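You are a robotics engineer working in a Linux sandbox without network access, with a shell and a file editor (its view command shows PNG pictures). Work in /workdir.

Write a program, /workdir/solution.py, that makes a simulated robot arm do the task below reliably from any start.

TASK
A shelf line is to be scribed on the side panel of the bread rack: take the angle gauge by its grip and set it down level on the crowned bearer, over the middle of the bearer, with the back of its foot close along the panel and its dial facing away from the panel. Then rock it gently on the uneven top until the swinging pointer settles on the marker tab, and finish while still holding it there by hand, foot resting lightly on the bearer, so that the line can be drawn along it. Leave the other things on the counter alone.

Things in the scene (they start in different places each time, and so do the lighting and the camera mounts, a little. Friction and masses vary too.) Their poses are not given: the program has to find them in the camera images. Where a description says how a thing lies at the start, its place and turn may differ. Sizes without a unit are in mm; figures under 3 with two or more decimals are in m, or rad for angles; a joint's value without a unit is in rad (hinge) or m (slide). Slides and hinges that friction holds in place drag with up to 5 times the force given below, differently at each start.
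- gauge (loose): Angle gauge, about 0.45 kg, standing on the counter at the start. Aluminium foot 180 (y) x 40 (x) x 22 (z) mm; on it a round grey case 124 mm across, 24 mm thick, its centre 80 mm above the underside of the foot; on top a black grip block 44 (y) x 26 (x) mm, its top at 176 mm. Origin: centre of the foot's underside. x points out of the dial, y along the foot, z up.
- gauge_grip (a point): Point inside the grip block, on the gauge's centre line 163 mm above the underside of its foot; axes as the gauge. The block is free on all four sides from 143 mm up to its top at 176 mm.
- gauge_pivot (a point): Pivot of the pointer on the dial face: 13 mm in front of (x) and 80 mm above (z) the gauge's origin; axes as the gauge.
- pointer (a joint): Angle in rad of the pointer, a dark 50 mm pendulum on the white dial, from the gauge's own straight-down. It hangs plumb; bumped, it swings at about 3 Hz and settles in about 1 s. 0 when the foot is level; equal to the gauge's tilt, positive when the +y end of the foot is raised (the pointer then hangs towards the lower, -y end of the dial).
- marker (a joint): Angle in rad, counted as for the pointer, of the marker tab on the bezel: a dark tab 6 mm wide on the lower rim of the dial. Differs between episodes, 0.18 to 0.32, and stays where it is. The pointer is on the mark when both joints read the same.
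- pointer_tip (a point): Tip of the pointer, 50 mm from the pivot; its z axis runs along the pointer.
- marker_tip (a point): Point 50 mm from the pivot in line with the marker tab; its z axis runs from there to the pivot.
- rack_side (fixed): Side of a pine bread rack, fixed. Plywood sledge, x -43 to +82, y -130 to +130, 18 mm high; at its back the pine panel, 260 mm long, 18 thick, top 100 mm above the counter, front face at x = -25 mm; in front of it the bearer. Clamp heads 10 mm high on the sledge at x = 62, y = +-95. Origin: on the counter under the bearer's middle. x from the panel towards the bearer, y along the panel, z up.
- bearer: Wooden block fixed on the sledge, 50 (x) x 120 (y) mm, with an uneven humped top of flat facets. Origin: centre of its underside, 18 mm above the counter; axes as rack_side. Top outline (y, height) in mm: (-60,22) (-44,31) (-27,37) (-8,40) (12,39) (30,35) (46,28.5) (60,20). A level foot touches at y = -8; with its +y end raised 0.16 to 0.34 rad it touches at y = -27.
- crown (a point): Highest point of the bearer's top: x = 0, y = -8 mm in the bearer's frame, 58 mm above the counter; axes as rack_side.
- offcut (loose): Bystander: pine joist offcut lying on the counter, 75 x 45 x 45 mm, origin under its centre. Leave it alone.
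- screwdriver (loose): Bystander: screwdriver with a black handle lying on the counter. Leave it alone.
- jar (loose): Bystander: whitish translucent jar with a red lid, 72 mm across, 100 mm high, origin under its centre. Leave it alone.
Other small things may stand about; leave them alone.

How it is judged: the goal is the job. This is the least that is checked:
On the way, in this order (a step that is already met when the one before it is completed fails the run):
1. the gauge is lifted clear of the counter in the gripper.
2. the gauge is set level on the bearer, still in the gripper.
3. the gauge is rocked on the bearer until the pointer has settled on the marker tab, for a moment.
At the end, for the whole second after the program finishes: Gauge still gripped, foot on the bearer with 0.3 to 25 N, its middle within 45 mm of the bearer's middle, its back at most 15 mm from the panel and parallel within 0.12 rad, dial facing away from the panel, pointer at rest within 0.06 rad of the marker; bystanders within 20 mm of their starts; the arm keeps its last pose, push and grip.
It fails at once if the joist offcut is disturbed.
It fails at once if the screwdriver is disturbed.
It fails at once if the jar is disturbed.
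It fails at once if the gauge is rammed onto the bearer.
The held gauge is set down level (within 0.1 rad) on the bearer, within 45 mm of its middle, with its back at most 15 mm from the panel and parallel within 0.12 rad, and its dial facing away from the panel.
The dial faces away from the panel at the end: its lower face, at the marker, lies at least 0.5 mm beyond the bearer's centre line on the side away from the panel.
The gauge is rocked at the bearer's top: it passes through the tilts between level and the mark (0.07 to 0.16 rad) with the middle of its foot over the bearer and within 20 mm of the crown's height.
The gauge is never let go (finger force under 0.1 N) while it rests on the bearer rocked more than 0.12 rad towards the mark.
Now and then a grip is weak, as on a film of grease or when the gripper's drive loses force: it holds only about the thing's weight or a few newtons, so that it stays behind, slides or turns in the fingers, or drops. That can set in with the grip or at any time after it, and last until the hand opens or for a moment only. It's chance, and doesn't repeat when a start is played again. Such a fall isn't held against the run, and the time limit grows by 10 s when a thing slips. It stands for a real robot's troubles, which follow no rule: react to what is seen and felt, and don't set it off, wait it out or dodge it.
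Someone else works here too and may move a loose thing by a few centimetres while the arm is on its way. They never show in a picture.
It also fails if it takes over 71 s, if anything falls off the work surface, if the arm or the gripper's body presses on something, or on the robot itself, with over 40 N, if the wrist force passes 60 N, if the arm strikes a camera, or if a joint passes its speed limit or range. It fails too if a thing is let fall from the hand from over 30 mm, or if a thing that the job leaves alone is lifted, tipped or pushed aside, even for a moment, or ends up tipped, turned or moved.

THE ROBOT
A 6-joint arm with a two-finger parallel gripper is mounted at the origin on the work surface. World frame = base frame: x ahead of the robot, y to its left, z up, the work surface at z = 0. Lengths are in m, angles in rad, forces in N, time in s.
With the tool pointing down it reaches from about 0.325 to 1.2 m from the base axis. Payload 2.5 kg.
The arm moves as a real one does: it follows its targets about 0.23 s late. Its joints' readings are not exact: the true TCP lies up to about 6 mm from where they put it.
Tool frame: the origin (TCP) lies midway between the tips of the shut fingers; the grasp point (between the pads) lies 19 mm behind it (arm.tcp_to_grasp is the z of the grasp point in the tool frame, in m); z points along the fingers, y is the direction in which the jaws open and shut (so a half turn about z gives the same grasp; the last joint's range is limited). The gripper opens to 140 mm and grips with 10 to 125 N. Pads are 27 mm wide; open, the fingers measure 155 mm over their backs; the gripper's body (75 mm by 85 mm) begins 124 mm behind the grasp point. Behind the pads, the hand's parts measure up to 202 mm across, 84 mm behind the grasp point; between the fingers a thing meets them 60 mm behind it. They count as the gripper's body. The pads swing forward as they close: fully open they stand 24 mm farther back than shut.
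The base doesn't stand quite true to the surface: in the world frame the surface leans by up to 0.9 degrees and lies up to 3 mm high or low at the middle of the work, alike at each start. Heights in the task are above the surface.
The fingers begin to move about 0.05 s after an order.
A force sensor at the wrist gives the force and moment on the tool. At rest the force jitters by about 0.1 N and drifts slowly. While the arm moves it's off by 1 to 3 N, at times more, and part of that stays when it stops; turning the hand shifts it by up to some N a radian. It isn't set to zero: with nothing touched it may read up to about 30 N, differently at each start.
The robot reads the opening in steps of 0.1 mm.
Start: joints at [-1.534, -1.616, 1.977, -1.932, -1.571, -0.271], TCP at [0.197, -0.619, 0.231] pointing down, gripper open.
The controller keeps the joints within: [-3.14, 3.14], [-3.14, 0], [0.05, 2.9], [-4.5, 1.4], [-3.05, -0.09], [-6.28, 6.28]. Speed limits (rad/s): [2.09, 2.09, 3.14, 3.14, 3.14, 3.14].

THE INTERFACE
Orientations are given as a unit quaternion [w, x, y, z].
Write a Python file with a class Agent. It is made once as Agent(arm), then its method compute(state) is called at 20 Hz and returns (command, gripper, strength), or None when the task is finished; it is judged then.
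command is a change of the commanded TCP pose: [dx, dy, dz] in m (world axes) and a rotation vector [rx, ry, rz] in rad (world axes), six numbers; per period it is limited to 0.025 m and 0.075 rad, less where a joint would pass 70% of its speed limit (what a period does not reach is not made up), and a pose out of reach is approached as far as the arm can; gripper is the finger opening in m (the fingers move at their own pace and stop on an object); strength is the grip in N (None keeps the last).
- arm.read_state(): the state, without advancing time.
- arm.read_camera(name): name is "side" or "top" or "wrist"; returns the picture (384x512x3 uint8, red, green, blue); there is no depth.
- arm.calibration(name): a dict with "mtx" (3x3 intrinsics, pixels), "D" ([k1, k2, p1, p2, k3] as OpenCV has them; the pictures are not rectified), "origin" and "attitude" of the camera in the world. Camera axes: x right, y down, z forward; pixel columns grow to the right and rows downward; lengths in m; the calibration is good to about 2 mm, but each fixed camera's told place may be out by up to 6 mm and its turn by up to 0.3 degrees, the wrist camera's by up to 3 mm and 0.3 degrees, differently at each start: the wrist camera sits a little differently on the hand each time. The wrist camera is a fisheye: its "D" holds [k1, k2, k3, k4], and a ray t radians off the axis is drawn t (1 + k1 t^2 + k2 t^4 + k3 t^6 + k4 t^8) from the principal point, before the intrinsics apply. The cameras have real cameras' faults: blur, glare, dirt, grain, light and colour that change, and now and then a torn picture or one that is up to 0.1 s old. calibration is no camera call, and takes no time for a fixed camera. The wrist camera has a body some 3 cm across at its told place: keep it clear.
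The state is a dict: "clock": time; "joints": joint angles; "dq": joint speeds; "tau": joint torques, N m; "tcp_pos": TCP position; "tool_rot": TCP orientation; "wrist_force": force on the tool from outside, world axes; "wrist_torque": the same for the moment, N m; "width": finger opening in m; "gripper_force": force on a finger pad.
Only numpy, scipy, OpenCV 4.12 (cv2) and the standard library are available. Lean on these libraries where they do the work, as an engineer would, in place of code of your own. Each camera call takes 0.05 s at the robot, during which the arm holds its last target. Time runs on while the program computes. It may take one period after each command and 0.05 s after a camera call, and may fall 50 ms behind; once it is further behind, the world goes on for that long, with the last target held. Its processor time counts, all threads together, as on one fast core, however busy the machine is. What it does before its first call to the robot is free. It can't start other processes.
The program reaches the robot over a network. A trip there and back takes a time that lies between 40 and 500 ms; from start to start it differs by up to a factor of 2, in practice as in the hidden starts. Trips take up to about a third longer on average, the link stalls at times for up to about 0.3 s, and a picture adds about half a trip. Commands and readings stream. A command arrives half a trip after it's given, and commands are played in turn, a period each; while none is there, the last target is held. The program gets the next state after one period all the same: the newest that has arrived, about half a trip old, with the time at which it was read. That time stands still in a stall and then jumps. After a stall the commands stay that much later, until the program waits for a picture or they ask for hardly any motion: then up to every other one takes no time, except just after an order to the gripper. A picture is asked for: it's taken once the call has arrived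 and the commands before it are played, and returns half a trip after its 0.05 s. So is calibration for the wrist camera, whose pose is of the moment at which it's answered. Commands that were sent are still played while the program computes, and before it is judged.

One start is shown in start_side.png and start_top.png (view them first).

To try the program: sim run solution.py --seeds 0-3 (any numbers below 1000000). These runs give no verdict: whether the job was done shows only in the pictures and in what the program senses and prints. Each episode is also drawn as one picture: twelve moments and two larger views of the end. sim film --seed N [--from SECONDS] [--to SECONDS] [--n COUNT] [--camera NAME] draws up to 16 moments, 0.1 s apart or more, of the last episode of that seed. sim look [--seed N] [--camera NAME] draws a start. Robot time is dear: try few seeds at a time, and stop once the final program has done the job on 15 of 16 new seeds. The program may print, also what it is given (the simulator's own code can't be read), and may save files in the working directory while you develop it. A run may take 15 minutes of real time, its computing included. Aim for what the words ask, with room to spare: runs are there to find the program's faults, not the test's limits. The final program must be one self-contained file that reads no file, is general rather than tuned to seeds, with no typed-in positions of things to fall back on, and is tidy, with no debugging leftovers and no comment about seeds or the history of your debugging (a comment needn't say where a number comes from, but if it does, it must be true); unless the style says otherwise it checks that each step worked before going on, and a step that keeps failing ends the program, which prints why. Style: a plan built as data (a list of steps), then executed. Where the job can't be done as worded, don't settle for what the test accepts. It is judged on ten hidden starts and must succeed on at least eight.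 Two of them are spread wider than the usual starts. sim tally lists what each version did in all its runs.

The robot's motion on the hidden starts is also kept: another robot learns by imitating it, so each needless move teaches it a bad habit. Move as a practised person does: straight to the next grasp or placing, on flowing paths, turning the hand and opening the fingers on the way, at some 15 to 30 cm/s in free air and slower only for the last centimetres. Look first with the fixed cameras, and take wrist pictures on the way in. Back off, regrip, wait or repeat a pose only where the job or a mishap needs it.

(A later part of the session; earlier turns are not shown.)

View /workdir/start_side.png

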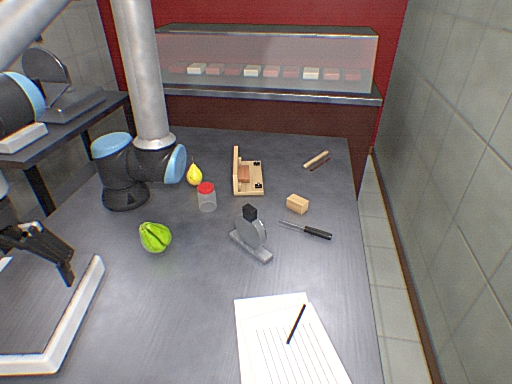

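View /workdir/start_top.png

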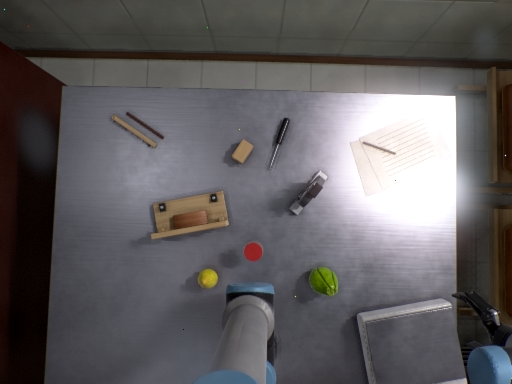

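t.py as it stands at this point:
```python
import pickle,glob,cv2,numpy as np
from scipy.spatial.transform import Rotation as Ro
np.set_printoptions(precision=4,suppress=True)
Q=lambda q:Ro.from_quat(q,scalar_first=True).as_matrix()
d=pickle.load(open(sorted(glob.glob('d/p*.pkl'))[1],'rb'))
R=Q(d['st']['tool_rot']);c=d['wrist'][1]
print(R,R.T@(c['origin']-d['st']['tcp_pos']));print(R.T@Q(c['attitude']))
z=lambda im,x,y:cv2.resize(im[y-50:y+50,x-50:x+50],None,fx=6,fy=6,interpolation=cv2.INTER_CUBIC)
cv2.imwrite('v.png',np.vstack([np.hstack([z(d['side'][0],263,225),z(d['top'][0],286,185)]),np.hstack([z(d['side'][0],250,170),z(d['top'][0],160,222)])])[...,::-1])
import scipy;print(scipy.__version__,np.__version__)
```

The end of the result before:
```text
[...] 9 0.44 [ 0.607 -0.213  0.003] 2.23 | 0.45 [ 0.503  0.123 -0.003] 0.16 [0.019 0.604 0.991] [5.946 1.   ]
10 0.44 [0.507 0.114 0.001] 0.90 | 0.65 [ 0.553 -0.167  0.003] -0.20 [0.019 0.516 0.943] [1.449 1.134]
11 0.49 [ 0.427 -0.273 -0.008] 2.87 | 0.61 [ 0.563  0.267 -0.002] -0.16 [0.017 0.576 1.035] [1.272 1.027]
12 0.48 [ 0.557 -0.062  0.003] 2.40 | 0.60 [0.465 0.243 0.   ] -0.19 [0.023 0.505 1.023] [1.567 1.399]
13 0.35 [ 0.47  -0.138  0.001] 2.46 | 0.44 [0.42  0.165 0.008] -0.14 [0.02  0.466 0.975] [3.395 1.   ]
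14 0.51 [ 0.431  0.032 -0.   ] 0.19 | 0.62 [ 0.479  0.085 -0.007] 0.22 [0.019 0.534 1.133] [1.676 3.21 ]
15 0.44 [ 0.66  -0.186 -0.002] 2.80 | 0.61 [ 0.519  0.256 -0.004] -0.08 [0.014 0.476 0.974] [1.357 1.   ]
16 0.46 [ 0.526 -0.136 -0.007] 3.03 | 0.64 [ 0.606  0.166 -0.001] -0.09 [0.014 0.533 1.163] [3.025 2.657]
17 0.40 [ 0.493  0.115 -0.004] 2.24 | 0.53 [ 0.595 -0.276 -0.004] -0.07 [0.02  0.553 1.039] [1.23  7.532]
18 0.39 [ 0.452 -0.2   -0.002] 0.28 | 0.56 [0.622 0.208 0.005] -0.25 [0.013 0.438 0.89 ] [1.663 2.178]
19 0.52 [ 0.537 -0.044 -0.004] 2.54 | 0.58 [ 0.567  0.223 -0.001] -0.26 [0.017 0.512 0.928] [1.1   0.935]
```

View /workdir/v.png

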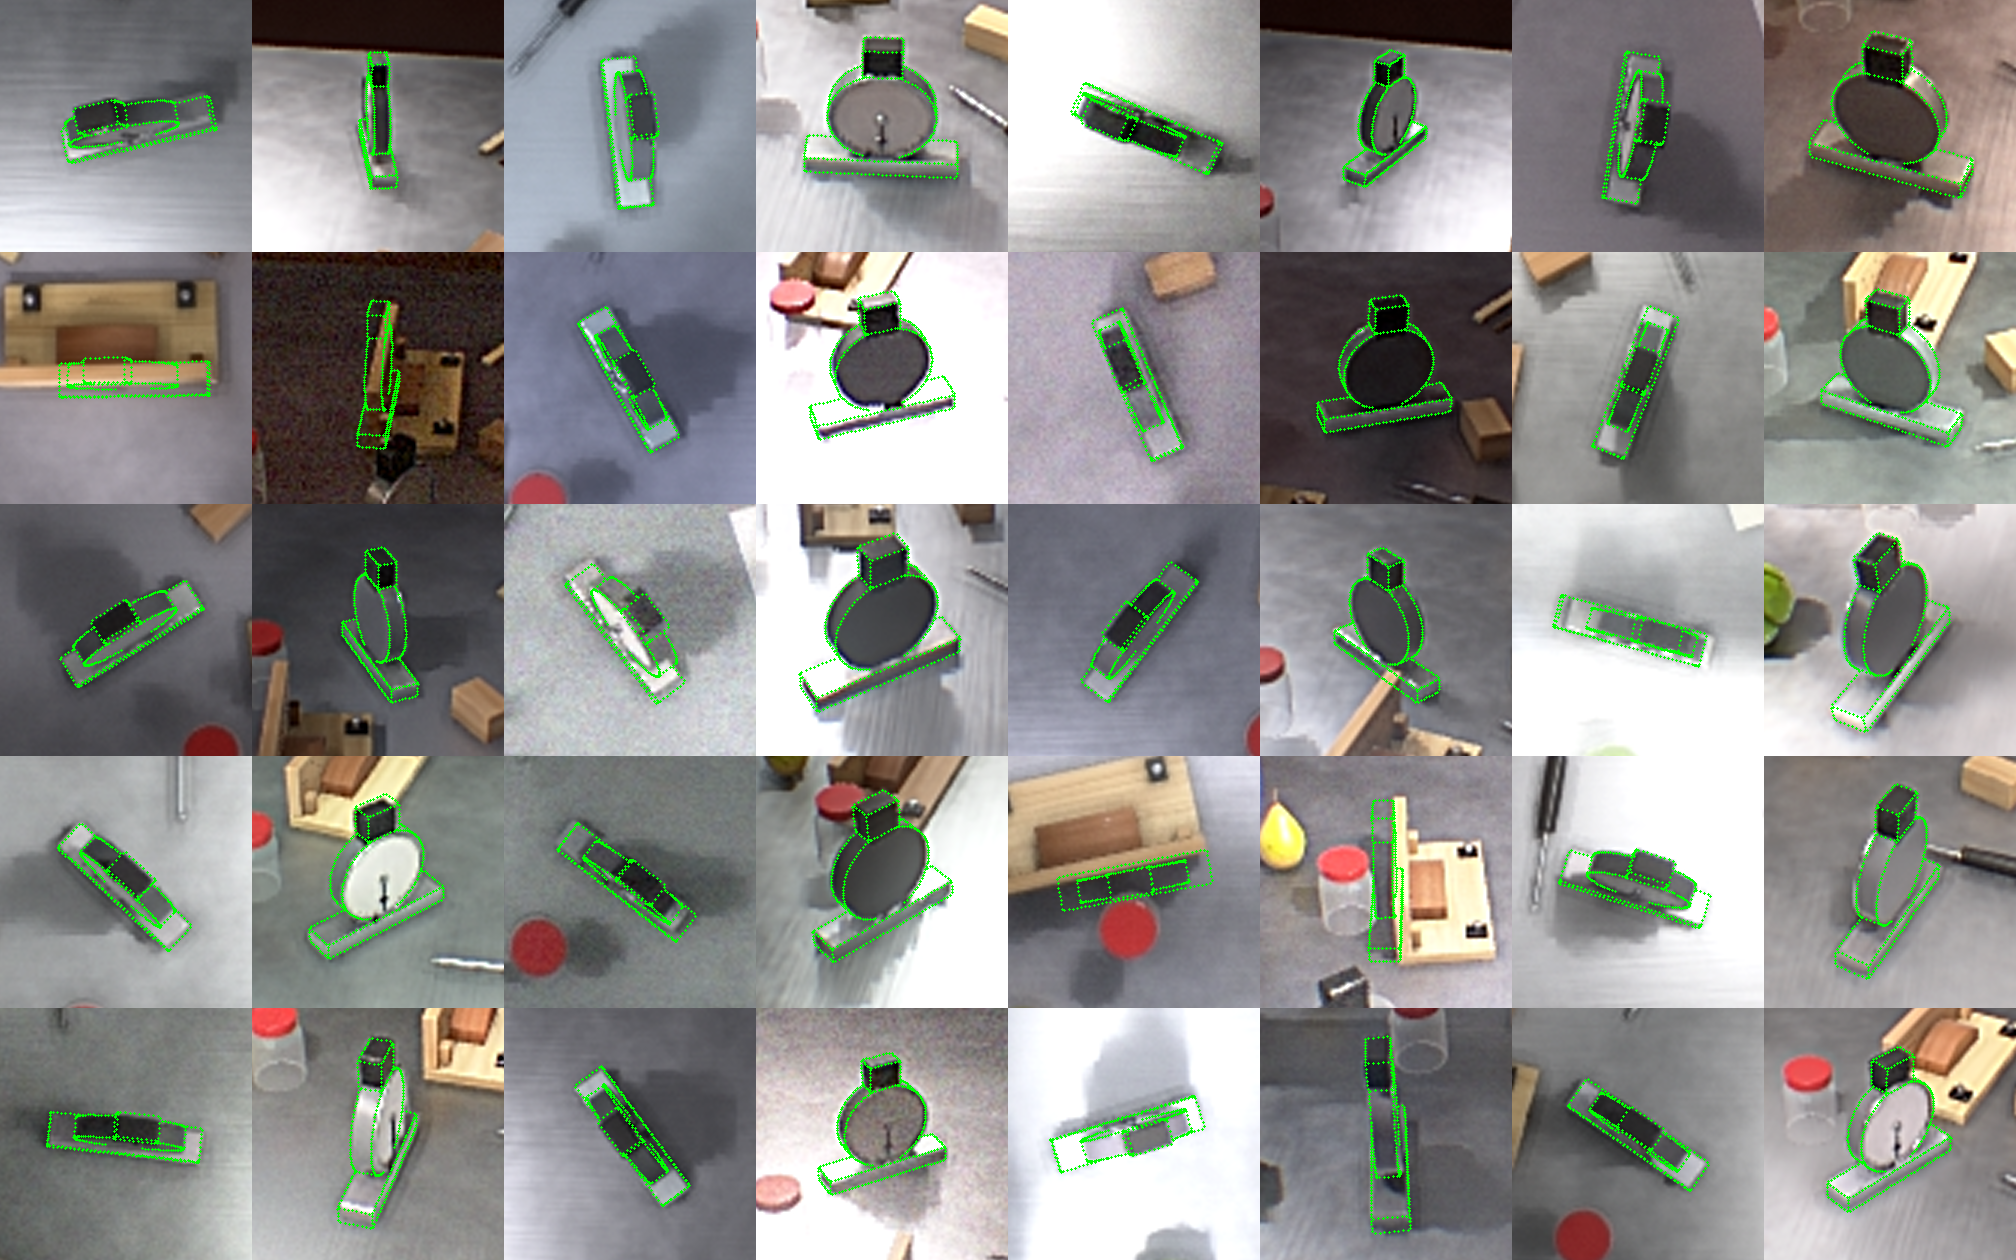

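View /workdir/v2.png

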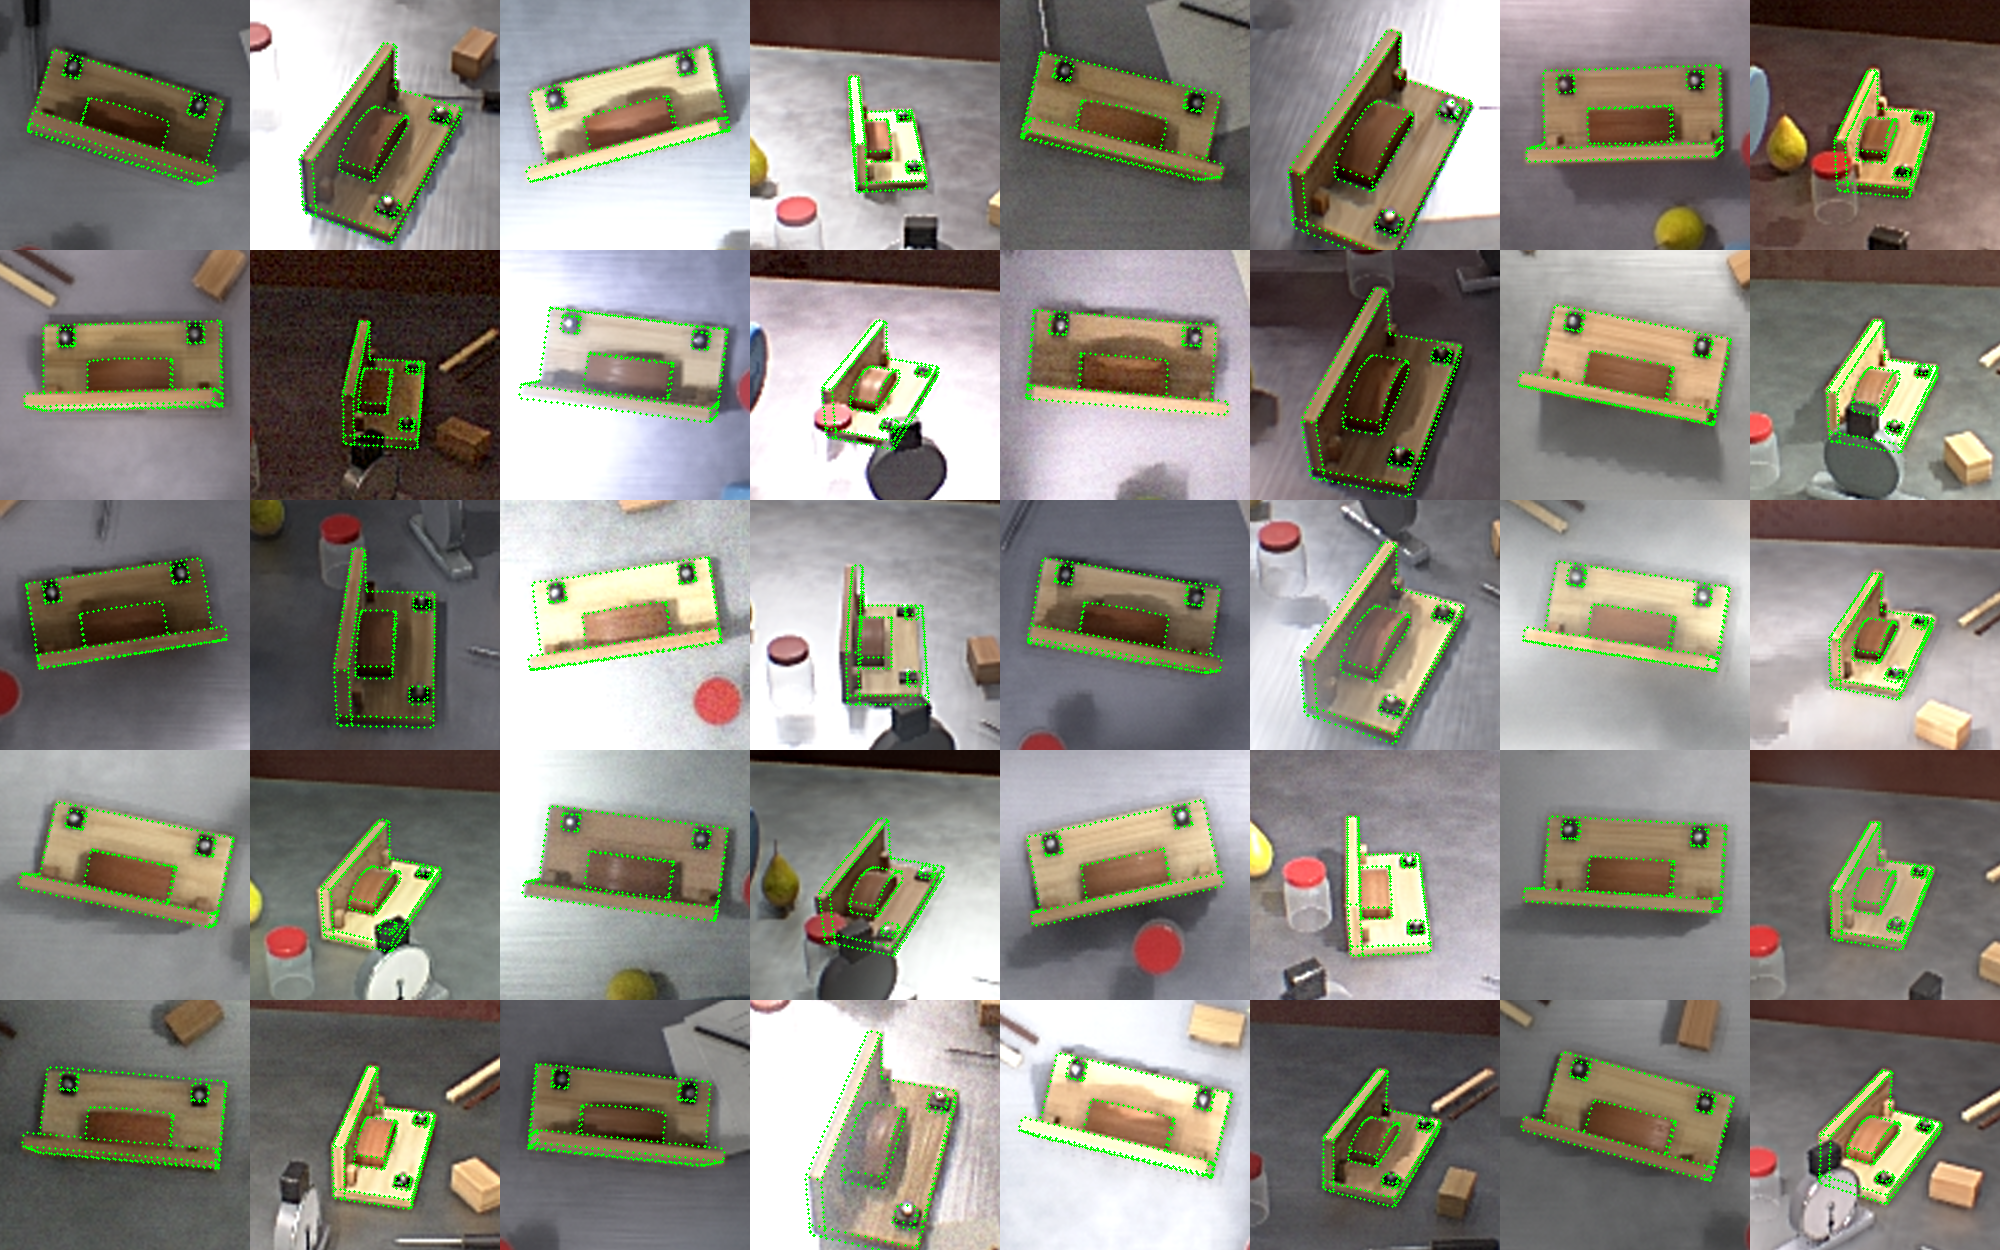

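```bash
cd /workdir; (cat p1.py; cat <<'E'
import pickle
DOWN=np.diag([1.,-1,-1])
class Agent:
    def __init__(s,arm):
        s.arm=arm; s.job=s.run(); s.log=[]; s.pics=[]; s.w=0.14
    def compute(s,st):
        s.st=st
        T=next(s.job,None)
        if T is None:
            pickle.dump((s.log,s.pics),open('/workdir/d/e1.pkl','wb')); return None
        c=np.r_[T[:3,3]-s.T[:3,3],rotvec(T[:3,:3]@s.T[:3,:3].T)]; s.T=T
        s.log.append((st,T)); return c,s.w,60
    def go(s,T,dur):
        A=s.T;w=rotvec(T[:3,:3]@A[:3,:3].T);n=int(dur/.05)
        for i in range(1,n+1):
            u=.5-.5*np.cos(np.pi*i/n); yield pose(A[:3,3]+u*(T[:3,3]-A[:3,3]),turn(u*w)@A[:3,:3])
    def pic(s,name):
        yield from s.go(s.T,.4)
        im=s.arm.read_camera('wrist');c=s.arm.calibration('wrist');st=s.arm.read_state()
        s.pics.append((name,im,c,st)); return View(im,c,pose_from_quat(c['origin'],c['attitude']),True)
    def run(s):
        s.T=pose_from_quat(s.st['tcp_pos'],s.st['tool_rot'])
        g,r=pickle.load(open('/workdir/d/f12.pkl','rb')); g=pose(g[:3,3]*[1,1,0],turn(EZ*heading(g)))@HALF_TURN
        r=pose(r[:3,3]*[1,1,0],turn(EZ*heading(r)))
        H=lambda x,z,l:pose((x,0,z),turn(l*EY)@DOWN)@pose((0,0,.0188))
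        yield from s.go(pose((0,0,.07))@s.T,.6)
        s.w=.1
        yield from s.go(g@H(0.05,.24,0),2.5); v=yield from s.pic('look')
        yield from s.go(g@H(0.02,.24,.25),.8); v=yield from s.pic('look lean')
        g2=refine(GAUGE,g,[v],ON_COUNTER,spans=(4,4,3,2,1,1));print(g[:3,3],g2[:3,3],heading(g),heading(g2));g=pose(g2[:3,3],turn(EZ*heading(g2)))
        yield from s.go(g@H(0,.163,0),1); v=yield from s.pic('at')
        yield from s.go(g@H(0,.163,.25),.8); v=yield from s.pic('at lean')
        s.w=0; yield from s.go(s.T,1); v=yield from s.pic('shut')
        h=H(0,.163,.25)
        yield from s.go(pose((0,0,.13))@s.T,1); v=yield from s.pic('up')
        yield from s.go(r@pose((.015,0,.13))@h,2); v=yield from s.pic('over')
        yield from s.go(r@pose((.008,0,.068))@h,1); v=yield from s.pic('low')
        f0=s.st['wrist_force'][2]
        for i in range(130):
            yield pose((0,0,-.00015))@s.T
            if s.st['wrist_force'][2]-f0>3: break
        yield from s.go(s.T,1); v=yield from s.pic('on')
E
) > e1.py; sim run e1.py --seeds 12; cat > t.py <<'E'
from p1 import *
import pickle
np.set_printoptions(precision=2,suppress=True,linewidth=170)
L,P=pickle.load(open('d/e1.pkl','rb'))
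I=[cv2.resize(p[1],None,fx=1.3,fy=1.3,interpolation=cv2.INTER_CUBIC) for p in P]
cv2.imwrite('v.png',np.vstack([np.hstack(I[i:i+3]) for i in range(0,9,3)])[...,::-1])
for i,(st,T) in enumerate(L):
    if i>150 and (i%2==0 or i>len(L)-45): print(i,'%.2f'%st['clock'],T[:3,3]*1e3,(st['tcp_pos']-T[:3,3])*1e3,st['wrist_force'],st['wrist_torque'],'%.1f %.1f'%(st['width']*1e3,st['gripper_force']))
E
python3 t.py
```

View /workdir/v.png

```text
seed 12: ran (27.71 s)
  peaks (forces smoothed over 0.04 s; joint_speed as a share of its limit): {'wrist_N': 15.28, 'joint_speed': 0.36}
  printed:
    [ 0.55738301 -0.06166871  0.        ] [ 0.55844146 -0.05774512 -0.00440475] -0.740160451181268 -0.7546507616493658
seed 12 drawn, picture: /workdir/pics/film_21_12.png
1 run
152 9.95 [555.05 -54.56 140.38] [-0. -0. -0.] [ 6.04 20.12 -4.75] [-1.25  0.02  0.77] 77.7 0.0
154 10.04 [555.05 -54.56 140.38] [-0. -0. -0.] [ 6.12 20.18 -4.63] [-1.26  0.01  0.77] 54.7 0.0
156 10.15 [555.05 -54.56 140.38] [ 0.32 -0.16  0.32] [ 6.83 19.59 -1.09] [-1.35  0.04  0.72] 42.3 60.9
158 10.25 [555.05 -54.56 140.38] [ 0.33 -0.18  0.32] [ 7.14 19.57 -1.34] [-1.31  0.    0.73] 42.3 60.8
160 10.35 [555.05 -54.56 140.38] [ 0.34 -0.19  0.32] [ 7.09 19.65 -1.47] [-1.31 -0.01  0.74] 42.3 60.8
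162 10.46 [555.05 -54.56 140.38] [ 0.34 -0.19  0.31] [ 7.16 19.64 -1.37] [-1.31  0.01  0.72] 42.3 60.8
164 10.55 [555.05 -54.56 140.38] [ 0.34 -0.18  0.32] [ 7.21 19.61 -1.38] [-1.31  0.    0.71] 42.3 60.8
166 10.65 [555.05 -54.56 140.38] [ 0.34 -0.19  0.32] [ 7.12 19.63 -1.41] [-1.32  0.01  0.73] 42.3 60.8
168 10.70 [555.05 -54.56 140.38] [ 0.34 -0.19  0.32] [ 7.13 19.66 -1.37] [-1.31  0.    0.72] 42.3 60.8
170 10.84 [555.05 -54.56 140.38] [ 0.34 -0.19  0.32] [ 7.17 19.52 -1.38] [-1.31  0.01  0.73] 42.3 60.8
172 10.96 [555.05 -54.56 140.38] [ 0.34 -0.19  0.32] [ 7.   19.64 -1.38] [-1.31  0.01  0.73] 42.3 60.8
174 11.62 [555.05 -54.56 143.56] [ 0.34 -0.19 -2.86] [ 7.08 19.54 -1.44] [-1.31 -0.01  0.73] 42.3 60.8
176 11.72 [555.05 -54.56 152.79] [  0.34  -0.19 -12.09] [ 6.97 19.59 -1.37] [-1.3   0.    0.72] 42.3 60.8
178 11.82 [555.05 -54.56 167.17] [  0.34  -0.19 -26.48] [ 7.07 19.55 -1.44] [-1.31  0.    0.72] 42.3 60.8
180 11.93 [555.05 -54.56 185.29] [  0.08  -0.06 -44.47] [  6.73  20.14 -11.1 ] [-1.71 -0.49  0.77] 42.3 59.8
182 12.02 [555.05 -54.56 205.38] [ -0.47   0.2  -63.  ] [  6.7   19.96 -11.93] [-1.6  -0.32  0.76] 42.3 59.8
184 12.09 [555.05 -54.56 225.47] [ -0.52   0.23 -79.16] [  6.48  20.24 -12.32] [-1.62 -0.35  0.78] 42.3 59.8
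186 12.20 [555.05 -54.56 243.59] [ -0.44   0.19 -87.18] [  5.95  20.23 -12.33] [-1.6  -0.35  0.77] 42.3 59.8
188 12.32 [555.05 -54.56 257.97] [ -0.23   0.09 -85.27] [  6.07  20.11 -11.46] [-1.61 -0.35  0.76] 42.3 59.8
190 12.43 [555.05 -54.56 267.2 ] [  0.03  -0.04 -74.8 ] [  5.75  20.5  -12.01] [-1.59 -0.33  0.77] 42.3 59.8
192 12.52 [555.05 -54.56 270.38] [  0.15  -0.1  -62.88] [  6.31  20.67 -11.1 ] [-1.59 -0.33  0.76] 42.3 59.8
194 12.62 [555.05 -54.56 270.38] [  0.27  -0.15 -43.42] [  5.93  21.09 -10.73] [-1.61 -0.32  0.79] 42.3 59.8
196 12.72 [555.05 -54.56 270.38] [  0.29  -0.16 -27.48] [  5.84  20.48 -10.55] [-1.57 -0.3   0.77] 42.3 59.8
198 12.82 [555.05 -54.56 270.38] [  0.23  -0.12 -15.27] [ 5.47 20.51 -9.73] [-1.54 -0.3   0.77] 42.3 59.8
200 12.88 [555.05 -54.56 270.38] [  0.17  -0.09 -10.88] [ 6.22 20.67 -9.51] [-1.56 -0.3   0.78] 42.3 59.8
202 13.66 [554.56 -52.74 270.41] [ 0.2 -1.7 -0.5] [  5.77  20.58 -11.03] [-1.6  -0.35  0.79] 42.3 59.8
204 13.78 [553.09 -47.32 270.49] [ 1.67 -7.11 -0.57] [  5.82  20.59 -11.09] [-1.6  -0.35  0.79] 42.3 59.8
206 13.86 [550.69 -38.44 270.62] [  4.07 -16.    -0.7 ] [  5.86  20.62 -11.  ] [-1.6  -0.34  0.8 ] 42.3 59.8
208 13.96 [547.41 -26.31 270.8 ] [  7.35 -28.06  -0.88] [  5.84  20.53 -11.07] [-1.62 -0.35  0.79] 42.3 59.8
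210 14.08 [543.33 -11.24 271.02] [ 11.15 -42.13  -1.09] [  6.41  19.93 -11.01] [-1.71 -0.37  0.79] 42.3 59.8
212 14.18 [538.55   6.41 271.29] [ 15.21 -57.09  -1.32] [  5.8   19.25 -10.75] [-1.72 -0.39  0.78] 42.3 59.8
214 14.28 [533.2   26.2  271.58] [ 19.08 -71.26  -1.53] [  6.38  19.36 -10.44] [-1.74 -0.37  0.78] 42.3 59.8
216 14.38 [527.39  47.64 271.9 ] [ 22.59 -84.01  -1.72] [  6.1   19.48 -10.87] [-1.73 -0.38  0.78] 42.3 59.8
218 14.45 [521.29  70.21 272.24] [ 26.48 -98.07  -1.92] [  6.45  19.56 -11.54] [-1.71 -0.4   0.76] 42.3 59.8
220 14.56 [515.02  93.35 272.58] [  28.78 -106.03   -2.02] [  7.32  20.03 -11.7 ] [-1.68 -0.39  0.75] 42.3 59.8
222 14.68 [508.76 116.48 272.93] [  29.88 -109.45   -2.06] [  5.9   20.36 -11.38] [-1.64 -0.44  0.73] 42.3 59.7
224 14.78 [502.66 139.05 273.26] [  30.93 -112.8    -2.1 ] [  5.72  19.6  -11.12] [-1.57 -0.45  0.72] 42.3 59.7
226 14.85 [496.85 160.49 273.58] [  32.64 -118.72   -2.19] [  5.84  19.77 -10.84] [-1.53 -0.48  0.68] 42.3 59.8
228 14.97 [491.5  180.28 273.88] [  30.75 -111.19   -2.07] [  6.07  19.04 -12.15] [-1.48 -0.49  0.64] 42.3 59.8
230 15.07 [486.72 197.93 274.14] [  30.   -108.17   -2.03] [  6.11  19.11 -11.94] [-1.41 -0.49  0.61] 42.3 59.8
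232 15.17 [482.64 213.   274.36] [  28.   -100.61   -1.92] [  5.12  21.18 -11.73] [-1.35 -0.52  0.59] 42.3 59.8
234 15.28 [479.36 225.13 274.54] [ 24.77 -88.82  -1.75] [  6.27  20.42 -11.22] [-1.27 -0.54  0.54] 42.3 59.8
236 15.38 [476.96 234.01 274.68] [ 21.41 -76.7   -1.57] [  6.21  20.33 -11.29] [-1.22 -0.57  0.52] 42.3 59.8
238 15.47 [475.49 239.43 274.76] [ 17.94 -64.24  -1.38] [  6.59  21.32 -11.04] [-1.18 -0.56  0.49] 42.3 59.8
240 15.57 [475.   241.25 274.78] [ 13.53 -48.49  -1.14] [  6.24  20.76 -11.72] [-1.12 -0.58  0.45] 42.3 59.8
242 15.68 [475.   241.25 274.78] [  8.95 -32.24  -0.91] [  6.31  20.56 -10.38] [-1.03 -0.57  0.43] 42.3 59.8
244 15.78 [475.   241.25 274.78] [  5.57 -20.37  -0.73] [  5.78  21.07 -11.72] [-1.06 -0.59  0.42] 42.3 59.8
246 15.88 [475.   241.25 274.78] [  2.85 -10.89  -0.6 ] [  5.83  20.68 -11.6 ] [-1.02 -0.58  0.39] 42.3 59.8
248 15.96 [475.   241.25 274.78] [ 1.58 -6.48 -0.53] [  5.98  20.62 -10.38] [-1.02 -0.62  0.4 ] 42.3 59.8
250 16.65 [474.83 241.28 273.27] [-0.14 -0.1   1.07] [  6.63  19.95 -10.74] [-1.16 -0.64  0.4 ] 42.3 59.8
252 16.77 [474.34 241.38 268.86] [ 0.35 -0.18  5.47] [  6.71  20.01 -10.7 ] [-1.15 -0.63  0.4 ] 42.3 59.8
254 16.81 [473.58 241.53 262.01] [ 1.11 -0.33 12.33] [  6.66  19.87 -10.82] [-1.16 -0.63  0.39] 42.3 59.8
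256 16.96 [472.62 241.71 253.36] [ 2.06 -0.5  20.81] [  6.75  19.93 -10.48] [-1.15 -0.63  0.4 ] 42.3 59.8
258 17.05 [471.56 241.92 243.78] [ 3.06 -0.68 29.43] [  6.76  19.55 -10.3 ] [-1.15 -0.63  0.4 ] 42.3 59.8
260 17.14 [470.5  242.13 234.2 ] [ 3.88 -0.84 36.59] [  6.19  19.65 -10.97] [-1.16 -0.63  0.39] 42.3 59.8
262 17.25 [469.54 242.31 225.56] [ 4.35 -0.92 40.56] [  6.26  20.26 -10.54] [-1.19 -0.62  0.41] 42.3 59.8
264 17.35 [468.78 242.46 218.7 ] [ 4.43 -0.93 41.04] [  6.72  20.52 -10.8 ] [-1.18 -0.62  0.41] 42.3 59.8
266 17.44 [468.29 242.56 214.3 ] [ 4.12 -0.87 38.19] [  5.96  20.07 -10.45] [-1.17 -0.64  0.41] 42.3 59.8
268 17.57 [468.13 242.59 212.78] [ 3.04 -0.67 28.85] [  6.82  20.07 -11.04] [-1.16 -0.63  0.39] 42.3 59.8
270 17.62 [468.13 242.59 212.78] [ 2.49 -0.57 24.15] [  6.33  20.16 -11.31] [-1.19 -0.65  0.41] 42.3 59.8
272 17.76 [468.13 242.59 212.78] [ 1.36 -0.36 14.16] [  5.67  19.59 -11.68] [-1.19 -0.64  0.4 ] 42.3 59.8
274 17.86 [468.13 242.59 212.78] [ 0.6  -0.24  7.98] [  5.41  19.99 -11.43] [-1.19 -0.67  0.42] 42.3 59.8
276 17.97 [468.13 242.59 212.78] [ 0.04 -0.15  3.52] [  6.65  20.13 -10.75] [-1.17 -0.66  0.4 ] 42.3 59.8
278 18.60 [468.13 242.59 212.48] [-0.35 -0.05 -0.1 ] [  6.18  20.14 -10.9 ] [-1.18 -0.66  0.41] 42.3 59.8
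280 18.70 [468.13 242.59 212.18] [-0.35 -0.05  0.18] [  6.29  20.14 -10.91] [-1.17 -0.65  0.41] 42.3 59.8
282 18.85 [468.13 242.59 211.88] [-0.35 -0.05  0.48] [  6.38  20.14 -10.92] [-1.18 -0.65  0.41] 42.3 59.8
284 18.94 [468.13 242.59 211.58] [-0.34 -0.05  0.73] [  6.37  20.19 -10.75] [-1.17 -0.65  0.41] 42.3 59.8
286 19.01 [468.13 242.59 211.28] [-0.34 -0.05  0.94] [  6.5   20.19 -10.82] [-1.16 -0.64  0.42] 42.3 59.8
288 19.12 [468.13 242.59 210.98] [-0.34 -0.05  0.99] [  6.32  20.2  -10.79] [-1.17 -0.64  0.41] 42.3 59.8
290 19.24 [468.13 242.59 210.68] [-0.34 -0.05  0.99] [  6.34  20.46 -10.84] [-1.18 -0.63  0.42] 42.3 59.8
292 19.34 [468.13 242.59 210.38] [-0.35 -0.05  1.01] [  6.65  20.58 -10.7 ] [-1.18 -0.64  0.41] 42.3 59.8
294 19.43 [468.13 242.59 210.08] [-0.35 -0.05  1.08] [  6.71  20.39 -10.66] [-1.18 -0.64  0.41] 42.3 59.8
296 19.55 [468.13 242.59 209.78] [-0.35 -0.05  1.05] [  6.39  20.32 -10.82] [-1.19 -0.65  0.41] 42.3 59.8
298 19.62 [468.13 242.59 209.48] [-0.35 -0.05  1.15] [  6.4   20.38 -10.86] [-1.18 -0.64  0.42] 42.3 59.8
300 19.73 [468.13 242.59 209.18] [-0.35 -0.05  1.13] [  6.59  20.36 -10.84] [-1.17 -0.63  0.41] 42.3 59.8
302 19.85 [468.13 242.59 208.88] [-0.35 -0.05  1.03] [  6.64  20.38 -10.97] [-1.19 -0.64  0.41] 42.3 59.8
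304 19.91 [468.13 242.59 208.58] [-0.35 -0.05  1.14] [  6.66  20.28 -10.95] [-1.19 -0.63  0.43] 42.3 59.8
306 20.04 [468.13 242.59 208.28] [-0.35 -0.05  1.04] [  6.44  20.53 -10.8 ] [-1.18 -0.64  0.42] 42.3 59.8
308 20.12 [468.13 242.59 207.98] [-0.35 -0.05  1.11] [  6.34  20.42 -10.85] [-1.18 -0.64  0.41] 42.3 59.8
310 20.25 [468.13 242.59 207.68] [-0.35 -0.05  1.01] [  6.82  20.43 -10.69] [-1.19 -0.63  0.42] 42.3 59.8
312 20.32 [468.13 242.59 207.38] [-0.35 -0.05  1.09] [  6.69  20.46 -10.87] [-1.18 -0.63  0.41] 42.3 59.8
314 20.43 [468.13 242.59 207.08] [-0.35 -0.05  1.07] [  6.7   20.33 -10.76] [-1.17 -0.63  0.41] 42.3 59.8
316 20.53 [468.13 242.59 206.78] [-0.35 -0.05  1.08] [  6.78  20.58 -10.95] [-1.18 -0.62  0.41] 42.3 59.8
318 20.64 [468.13 242.59 206.48] [-0.35 -0.05  1.06] [  6.8   20.67 -10.94] [-1.19 -0.63  0.41] 42.3 59.8
320 20.73 [468.13 242.59 206.18] [-0.35 -0.05  1.11] [  6.7   20.49 -11.07] [-1.2  -0.62  0.42] 42.3 59.8
322 20.84 [468.13 242.59 205.88] [-0.35 -0.05  1.07] [  6.62  20.53 -11.19] [-1.19 -0.62  0.42] 42.3 59.8
324 20.95 [468.13 242.59 205.58] [-0.35 -0.05  1.06] [  6.58  20.48 -11.16] [-1.18 -0.62  0.41] 42.3 59.8
326 21.03 [468.13 242.59 205.28] [-0.35 -0.05  1.11] [  6.55  20.46 -11.08] [-1.2  -0.63  0.41] 42.3 59.8
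328 21.13 [468.13 242.59 204.98] [-0.35 -0.05  1.11] [  6.44  20.33 -11.18] [-1.19 -0.61  0.4 ] 42.3 59.8
330 21.23 [468.13 242.59 204.68] [-0.35 -0.05  1.14] [  6.55  20.15 -11.2 ] [-1.19 -0.62  0.4 ] 42.3 59.8
332 21.32 [468.13 242.59 204.38] [-0.35 -0.05  1.17] [  6.46  20.26 -11.11] [-1.19 -0.63  0.4 ] 42.3 59.8
334 21.43 [468.13 242.59 204.08] [-0.35 -0.05  1.16] [  6.51  20.33 -11.02] [-1.18 -0.64  0.41] 42.3 59.8
336 21.54 [468.13 242.59 203.78] [-0.35 -0.05  1.11] [  6.55  20.15 -11.11] [-1.18 -0.62  0.41] 42.3 59.8
338 21.64 [468.13 242.59 203.48] [-0.35 -0.05  1.11] [  6.43  19.97 -10.88] [-1.17 -0.63  0.4 ] 42.3 59.8
340 21.74 [468.13 242.59 203.18] [-0.35 -0.05  1.11] [  6.42  19.98 -11.07] [-1.17 -0.63  0.4 ] 42.3 59.8
342 21.85 [468.13 242.59 202.88] [-0.35 -0.05  1.09] [  6.35  20.19 -10.91] [-1.18 -0.64  0.41] 42.3 59.8
344 21.93 [468.13 242.59 202.58] [-0.36 -0.05  1.16] [  6.62  20.33 -11.04] [-1.18 -0.63  0.4 ] 42.3 59.8
346 22.05 [468.13 242.59 202.28] [-0.36 -0.05  1.09] [  6.64  20.24 -11.1 ] [-1.18 -0.64  0.41] 42.3 59.8
348 22.15 [468.13 242.59 201.98] [-0.35 -0.06  1.09] [  6.59  20.26 -10.91] [-1.17 -0.64  0.4 ] 42.3 59.8
350 22.24 [468.13 242.59 201.68] [-0.36 -0.05  1.11] [  6.48  20.36 -10.95] [-1.19 -0.64  0.41] 42.3 59.8
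352 22.33 [468.13 242.59 201.38] [-0.35 -0.05  1.15] [  6.28  20.24 -11.05] [-1.19 -0.63  0.42] 42.3 59.8
354 22.45 [468.13 242.59 201.08] [-0.35 -0.05  1.11] [  6.51  20.3  -10.98] [-1.19 -0.63  0.41] 42.3 59.8
356 22.54 [468.13 242.59 200.78] [-0.36 -0.05  1.13] [  6.53  20.04 -11.22] [-1.17 -0.63  0.4 ] 42.3 59.8
358 22.63 [468.13 242.59 200.48] [-0.35 -0.05  1.16] [  6.48  20.09 -11.27] [-1.16 -0.63  0.41] 42.3 59.8
360 22.74 [468.13 242.59 200.18] [-0.35 -0.05  1.12] [  6.45  19.92 -11.23] [-1.18 -0.63  0.39] 42.3 59.8
362 22.85 [468.13 242.59 199.88] [-0.36 -0.05  1.04] [  6.5   20.04 -11.07] [-1.17 -0.63  0.41] 42.3 59.8
364 22.94 [468.13 242.59 199.58] [-0.36 -0.05  1.04] [  6.4   20.03 -11.05] [-1.17 -0.64  0.41] 42.3 59.8
366 23.04 [468.13 242.59 199.28] [-0.36 -0.05  1.03] [  6.31  20.   -10.93] [-1.16 -0.65  0.41] 42.3 59.8
368 23.13 [468.13 242.59 198.98] [-0.36 -0.06  1.06] [  6.12  19.92 -11.03] [-1.16 -0.65  0.39] 42.3 59.8
370 23.24 [468.13 242.59 198.68] [-0.36 -0.05  1.05] [  6.24  20.06 -11.12] [-1.16 -0.64  0.41] 42.3 59.8
372 23.35 [468.13 242.59 198.38] [-0.36 -0.05  1.05] [  6.27  19.81 -10.94] [-1.17 -0.65  0.4 ] 42.3 59.8
374 23.44 [468.13 242.59 198.08] [-0.35 -0.05  1.08] [  6.26  19.96 -11.04] [-1.16 -0.64  0.4 ] 42.3 59.8
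375 23.48 [468.13 242.59 197.93] [-0.35 -0.05  1.12] [  6.3   19.8  -11.09] [-1.16 -0.64  0.41] 42.3 59.8
376 23.55 [468.13 242.59 197.78] [-0.36 -0.05  1.03] [  6.39  19.97 -11.23] [-1.16 -0.63  0.41] 42.3 59.8
377 23.59 [468.13 242.59 197.63] [-0.36 -0.05  1.06] [  6.29  19.91 -11.2 ] [-1.17 -0.64  0.41] 42.3 59.8
378 23.64 [468.13 242.59 197.48] [-0.36 -0.05  1.06] [  6.44  19.95 -11.34] [-1.17 -0.64  0.4 ] 42.3 59.8
379 23.66 [468.13 242.59 197.33] [-0.36 -0.05  1.17] [  6.34  20.02 -11.23] [-1.17 -0.64  0.41] 42.3 59.8
380 23.71 [468.13 242.59 197.18] [-0.36 -0.05  1.18] [  6.54  19.97 -11.21] [-1.18 -0.64  0.4 ] 42.3 59.8
381 23.79 [468.13 242.59 197.03] [-0.36 -0.05  1.08] [  6.62  20.02 -11.29] [-1.19 -0.62  0.4 ] 42.3 59.8
382 23.83 [468.13 242.59 196.88] [-0.36 -0.05  1.11] [  6.61  20.1  -11.39] [-1.18 -0.62  0.39] 42.3 59.8
383 23.88 [468.13 242.59 196.73] [-0.36 -0.05  1.11] [  6.62  20.24 -11.26] [-1.18 -0.61  0.4 ] 42.3 59.8
384 23.93 [468.13 242.59 196.58] [-0.36 -0.05  1.11] [  6.79  20.28 -11.25] [-1.19 -0.62  0.4 ] 42.3 59.8
385 24.00 [468.13 242.59 196.43] [-0.36 -0.05  1.06] [  6.76  20.12 -11.51] [-1.18 -0.6   0.4 ] 42.3 59.8
386 24.05 [468.13 242.59 196.28] [-0.36 -0.05  1.06] [  6.84  20.21 -11.42] [-1.18 -0.61  0.39] 42.3 59.8
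387 24.09 [468.13 242.59 196.13] [-0.36 -0.05  1.09] [  6.76  20.21 -11.51] [-1.19 -0.61  0.39] 42.3 59.8
388 24.14 [468.13 242.59 195.98] [-0.36 -0.05  1.09] [  6.75  20.24 -11.43] [-1.2 -0.6  0.4] 42.3 59.8
389 24.18 [468.13 242.59 195.83] [-0.36 -0.05  1.11] [  6.73  20.2  -11.4 ] [-1.19 -0.61  0.4 ] 42.3 59.8
390 24.24 [468.13 242.59 195.68] [-0.34 -0.05  1.11] [ 6.34 20.23 -8.93] [-1.19 -0.35  0.41] 42.3 60.0
391 24.30 [468.13 242.59 195.68] [-0.25 -0.04  1.06] [ 5.97 19.89 -6.74] [-1.27  0.    0.42] 42.3 60.3
392 24.35 [468.13 242.59 195.68] [-0.18 -0.04  1.02] [ 5.81 19.84 -4.59] [-1.3   0.3   0.43] 42.3 60.5
393 24.39 [468.13 242.59 195.68] [-0.11 -0.04  0.99] [ 5.48 19.75 -3.  ] [-1.34  0.57  0.45] 42.3 60.6
394 24.43 [468.13 242.59 195.68] [-0.05 -0.03  0.97] [ 5.25 19.68 -1.41] [-1.36  0.82  0.45] 42.3 60.8
395 24.48 [468.13 242.59 195.68] [ 0.02 -0.03  0.93] [ 4.93 19.44  0.68] [-1.4   1.12  0.47] 42.3 61.0
396 24.54 [468.13 242.59 195.68] [ 0.11 -0.02  0.89] [ 4.58 19.5   3.08] [-1.44  1.49  0.47] 42.3 61.2
397 24.59 [468.13 242.59 195.68] [ 0.18 -0.02  0.86] [ 4.3  19.26  5.04] [-1.49  1.78  0.49] 42.3 61.4
398 24.62 [468.13 242.59 195.68] [ 0.23 -0.01  0.85] [ 4.18 19.25  6.16] [-1.53  1.95  0.5 ] 42.3 61.5
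399 24.64 [468.13 242.59 195.68] [ 0.25 -0.01  0.84] [ 4.1  19.29  6.65] [-1.53  2.01  0.49] 42.3 61.5
400 24.69 [468.13 242.59 195.68] [ 0.3  -0.01  0.82] [ 3.93 19.06  7.68] [-1.56  2.17  0.51] 42.3 61.6
401 24.79 [468.13 242.59 195.68] [ 0.36 -0.01  0.81] [ 3.63 19.2   8.94] [-1.61  2.38  0.51] 42.3 61.7
402 24.84 [468.13 242.59 195.68] [ 0.38 -0.01  0.8 ] [ 3.54 19.12  9.15] [-1.61  2.43  0.52] 42.3 61.8
403 24.89 [468.13 242.59 195.68] [ 0.39 -0.    0.8 ] [ 3.48 19.12  9.37] [-1.63  2.48  0.51] 42.3 61.8
404 24.94 [468.13 242.59 195.68] [ 0.4  -0.01  0.8 ] [ 3.47 19.19  9.48] [-1.62  2.52  0.52] 42.3 61.8
405 25.00 [468.13 242.59 195.68] [ 0.4  -0.01  0.79] [ 3.46 19.14  9.53] [-1.62  2.53  0.52] 42.3 61.8
406 25.05 [468.13 242.59 195.68] [ 0.41 -0.01  0.79] [ 3.47 19.1   9.67] [-1.62  2.55  0.52] 42.3 61.8
407 25.10 [468.13 242.59 195.68] [ 0.41 -0.01  0.79] [ 3.35 19.04  9.62] [-1.65  2.55  0.53] 42.3 61.8
408 25.13 [468.13 242.59 195.68] [ 0.41 -0.01  0.79] [ 3.51 19.11  9.75] [-1.62  2.56  0.52] 42.3 61.8
409 25.19 [468.13 242.59 195.68] [ 0.41 -0.01  0.79] [ 3.42 19.13  9.66] [-1.63  2.56  0.52] 42.3 61.8
410 25.24 [468.13 242.59 195.68] [ 0.41 -0.01  0.79] [ 3.35 19.06  9.74] [-1.63  2.56  0.52] 42.3 61.8
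411 25.30 [468.13 242.59 195.68] [ 0.41 -0.01  0.79] [ 3.39 18.99  9.76] [-1.64  2.56  0.54] 42.3 61.8
412 25.34 [468.13 242.59 195.68] [ 0.41 -0.01  0.79] [ 3.45 19.07  9.65] [-1.64  2.56  0.53] 42.3 61.8
413 25.39 [468.13 242.59 195.68] [ 0.41 -0.01  0.79] [ 3.45 19.    9.68] [-1.64  2.57  0.53] 42.3 61.8
414 25.43 [468.13 242.59 195.68] [ 0.41 -0.01  0.79] [ 3.39 19.11  9.76] [-1.63  2.57  0.52] 42.3 61.8
415 25.48 [468.13 242.59 195.68] [ 0.42 -0.01  0.79] [ 3.4  19.1   9.77] [-1.64  2.56  0.51] 42.3 61.8
416 25.54 [468.13 242.59 195.68] [ 0.41 -0.01  0.79] [ 3.27 19.04  9.77] [-1.64  2.57  0.52] 42.3 61.8
417 25.59 [468.13 242.59 195.68] [ 0.41 -0.01  0.79] [ 3.39 18.98  9.77] [-1.64  2.57  0.53] 42.3 61.8
418 25.64 [468.13 242.59 195.68] [ 0.41 -0.    0.79] [ 3.4  19.14  9.7 ] [-1.64  2.57  0.53] 42.3 61.8
```

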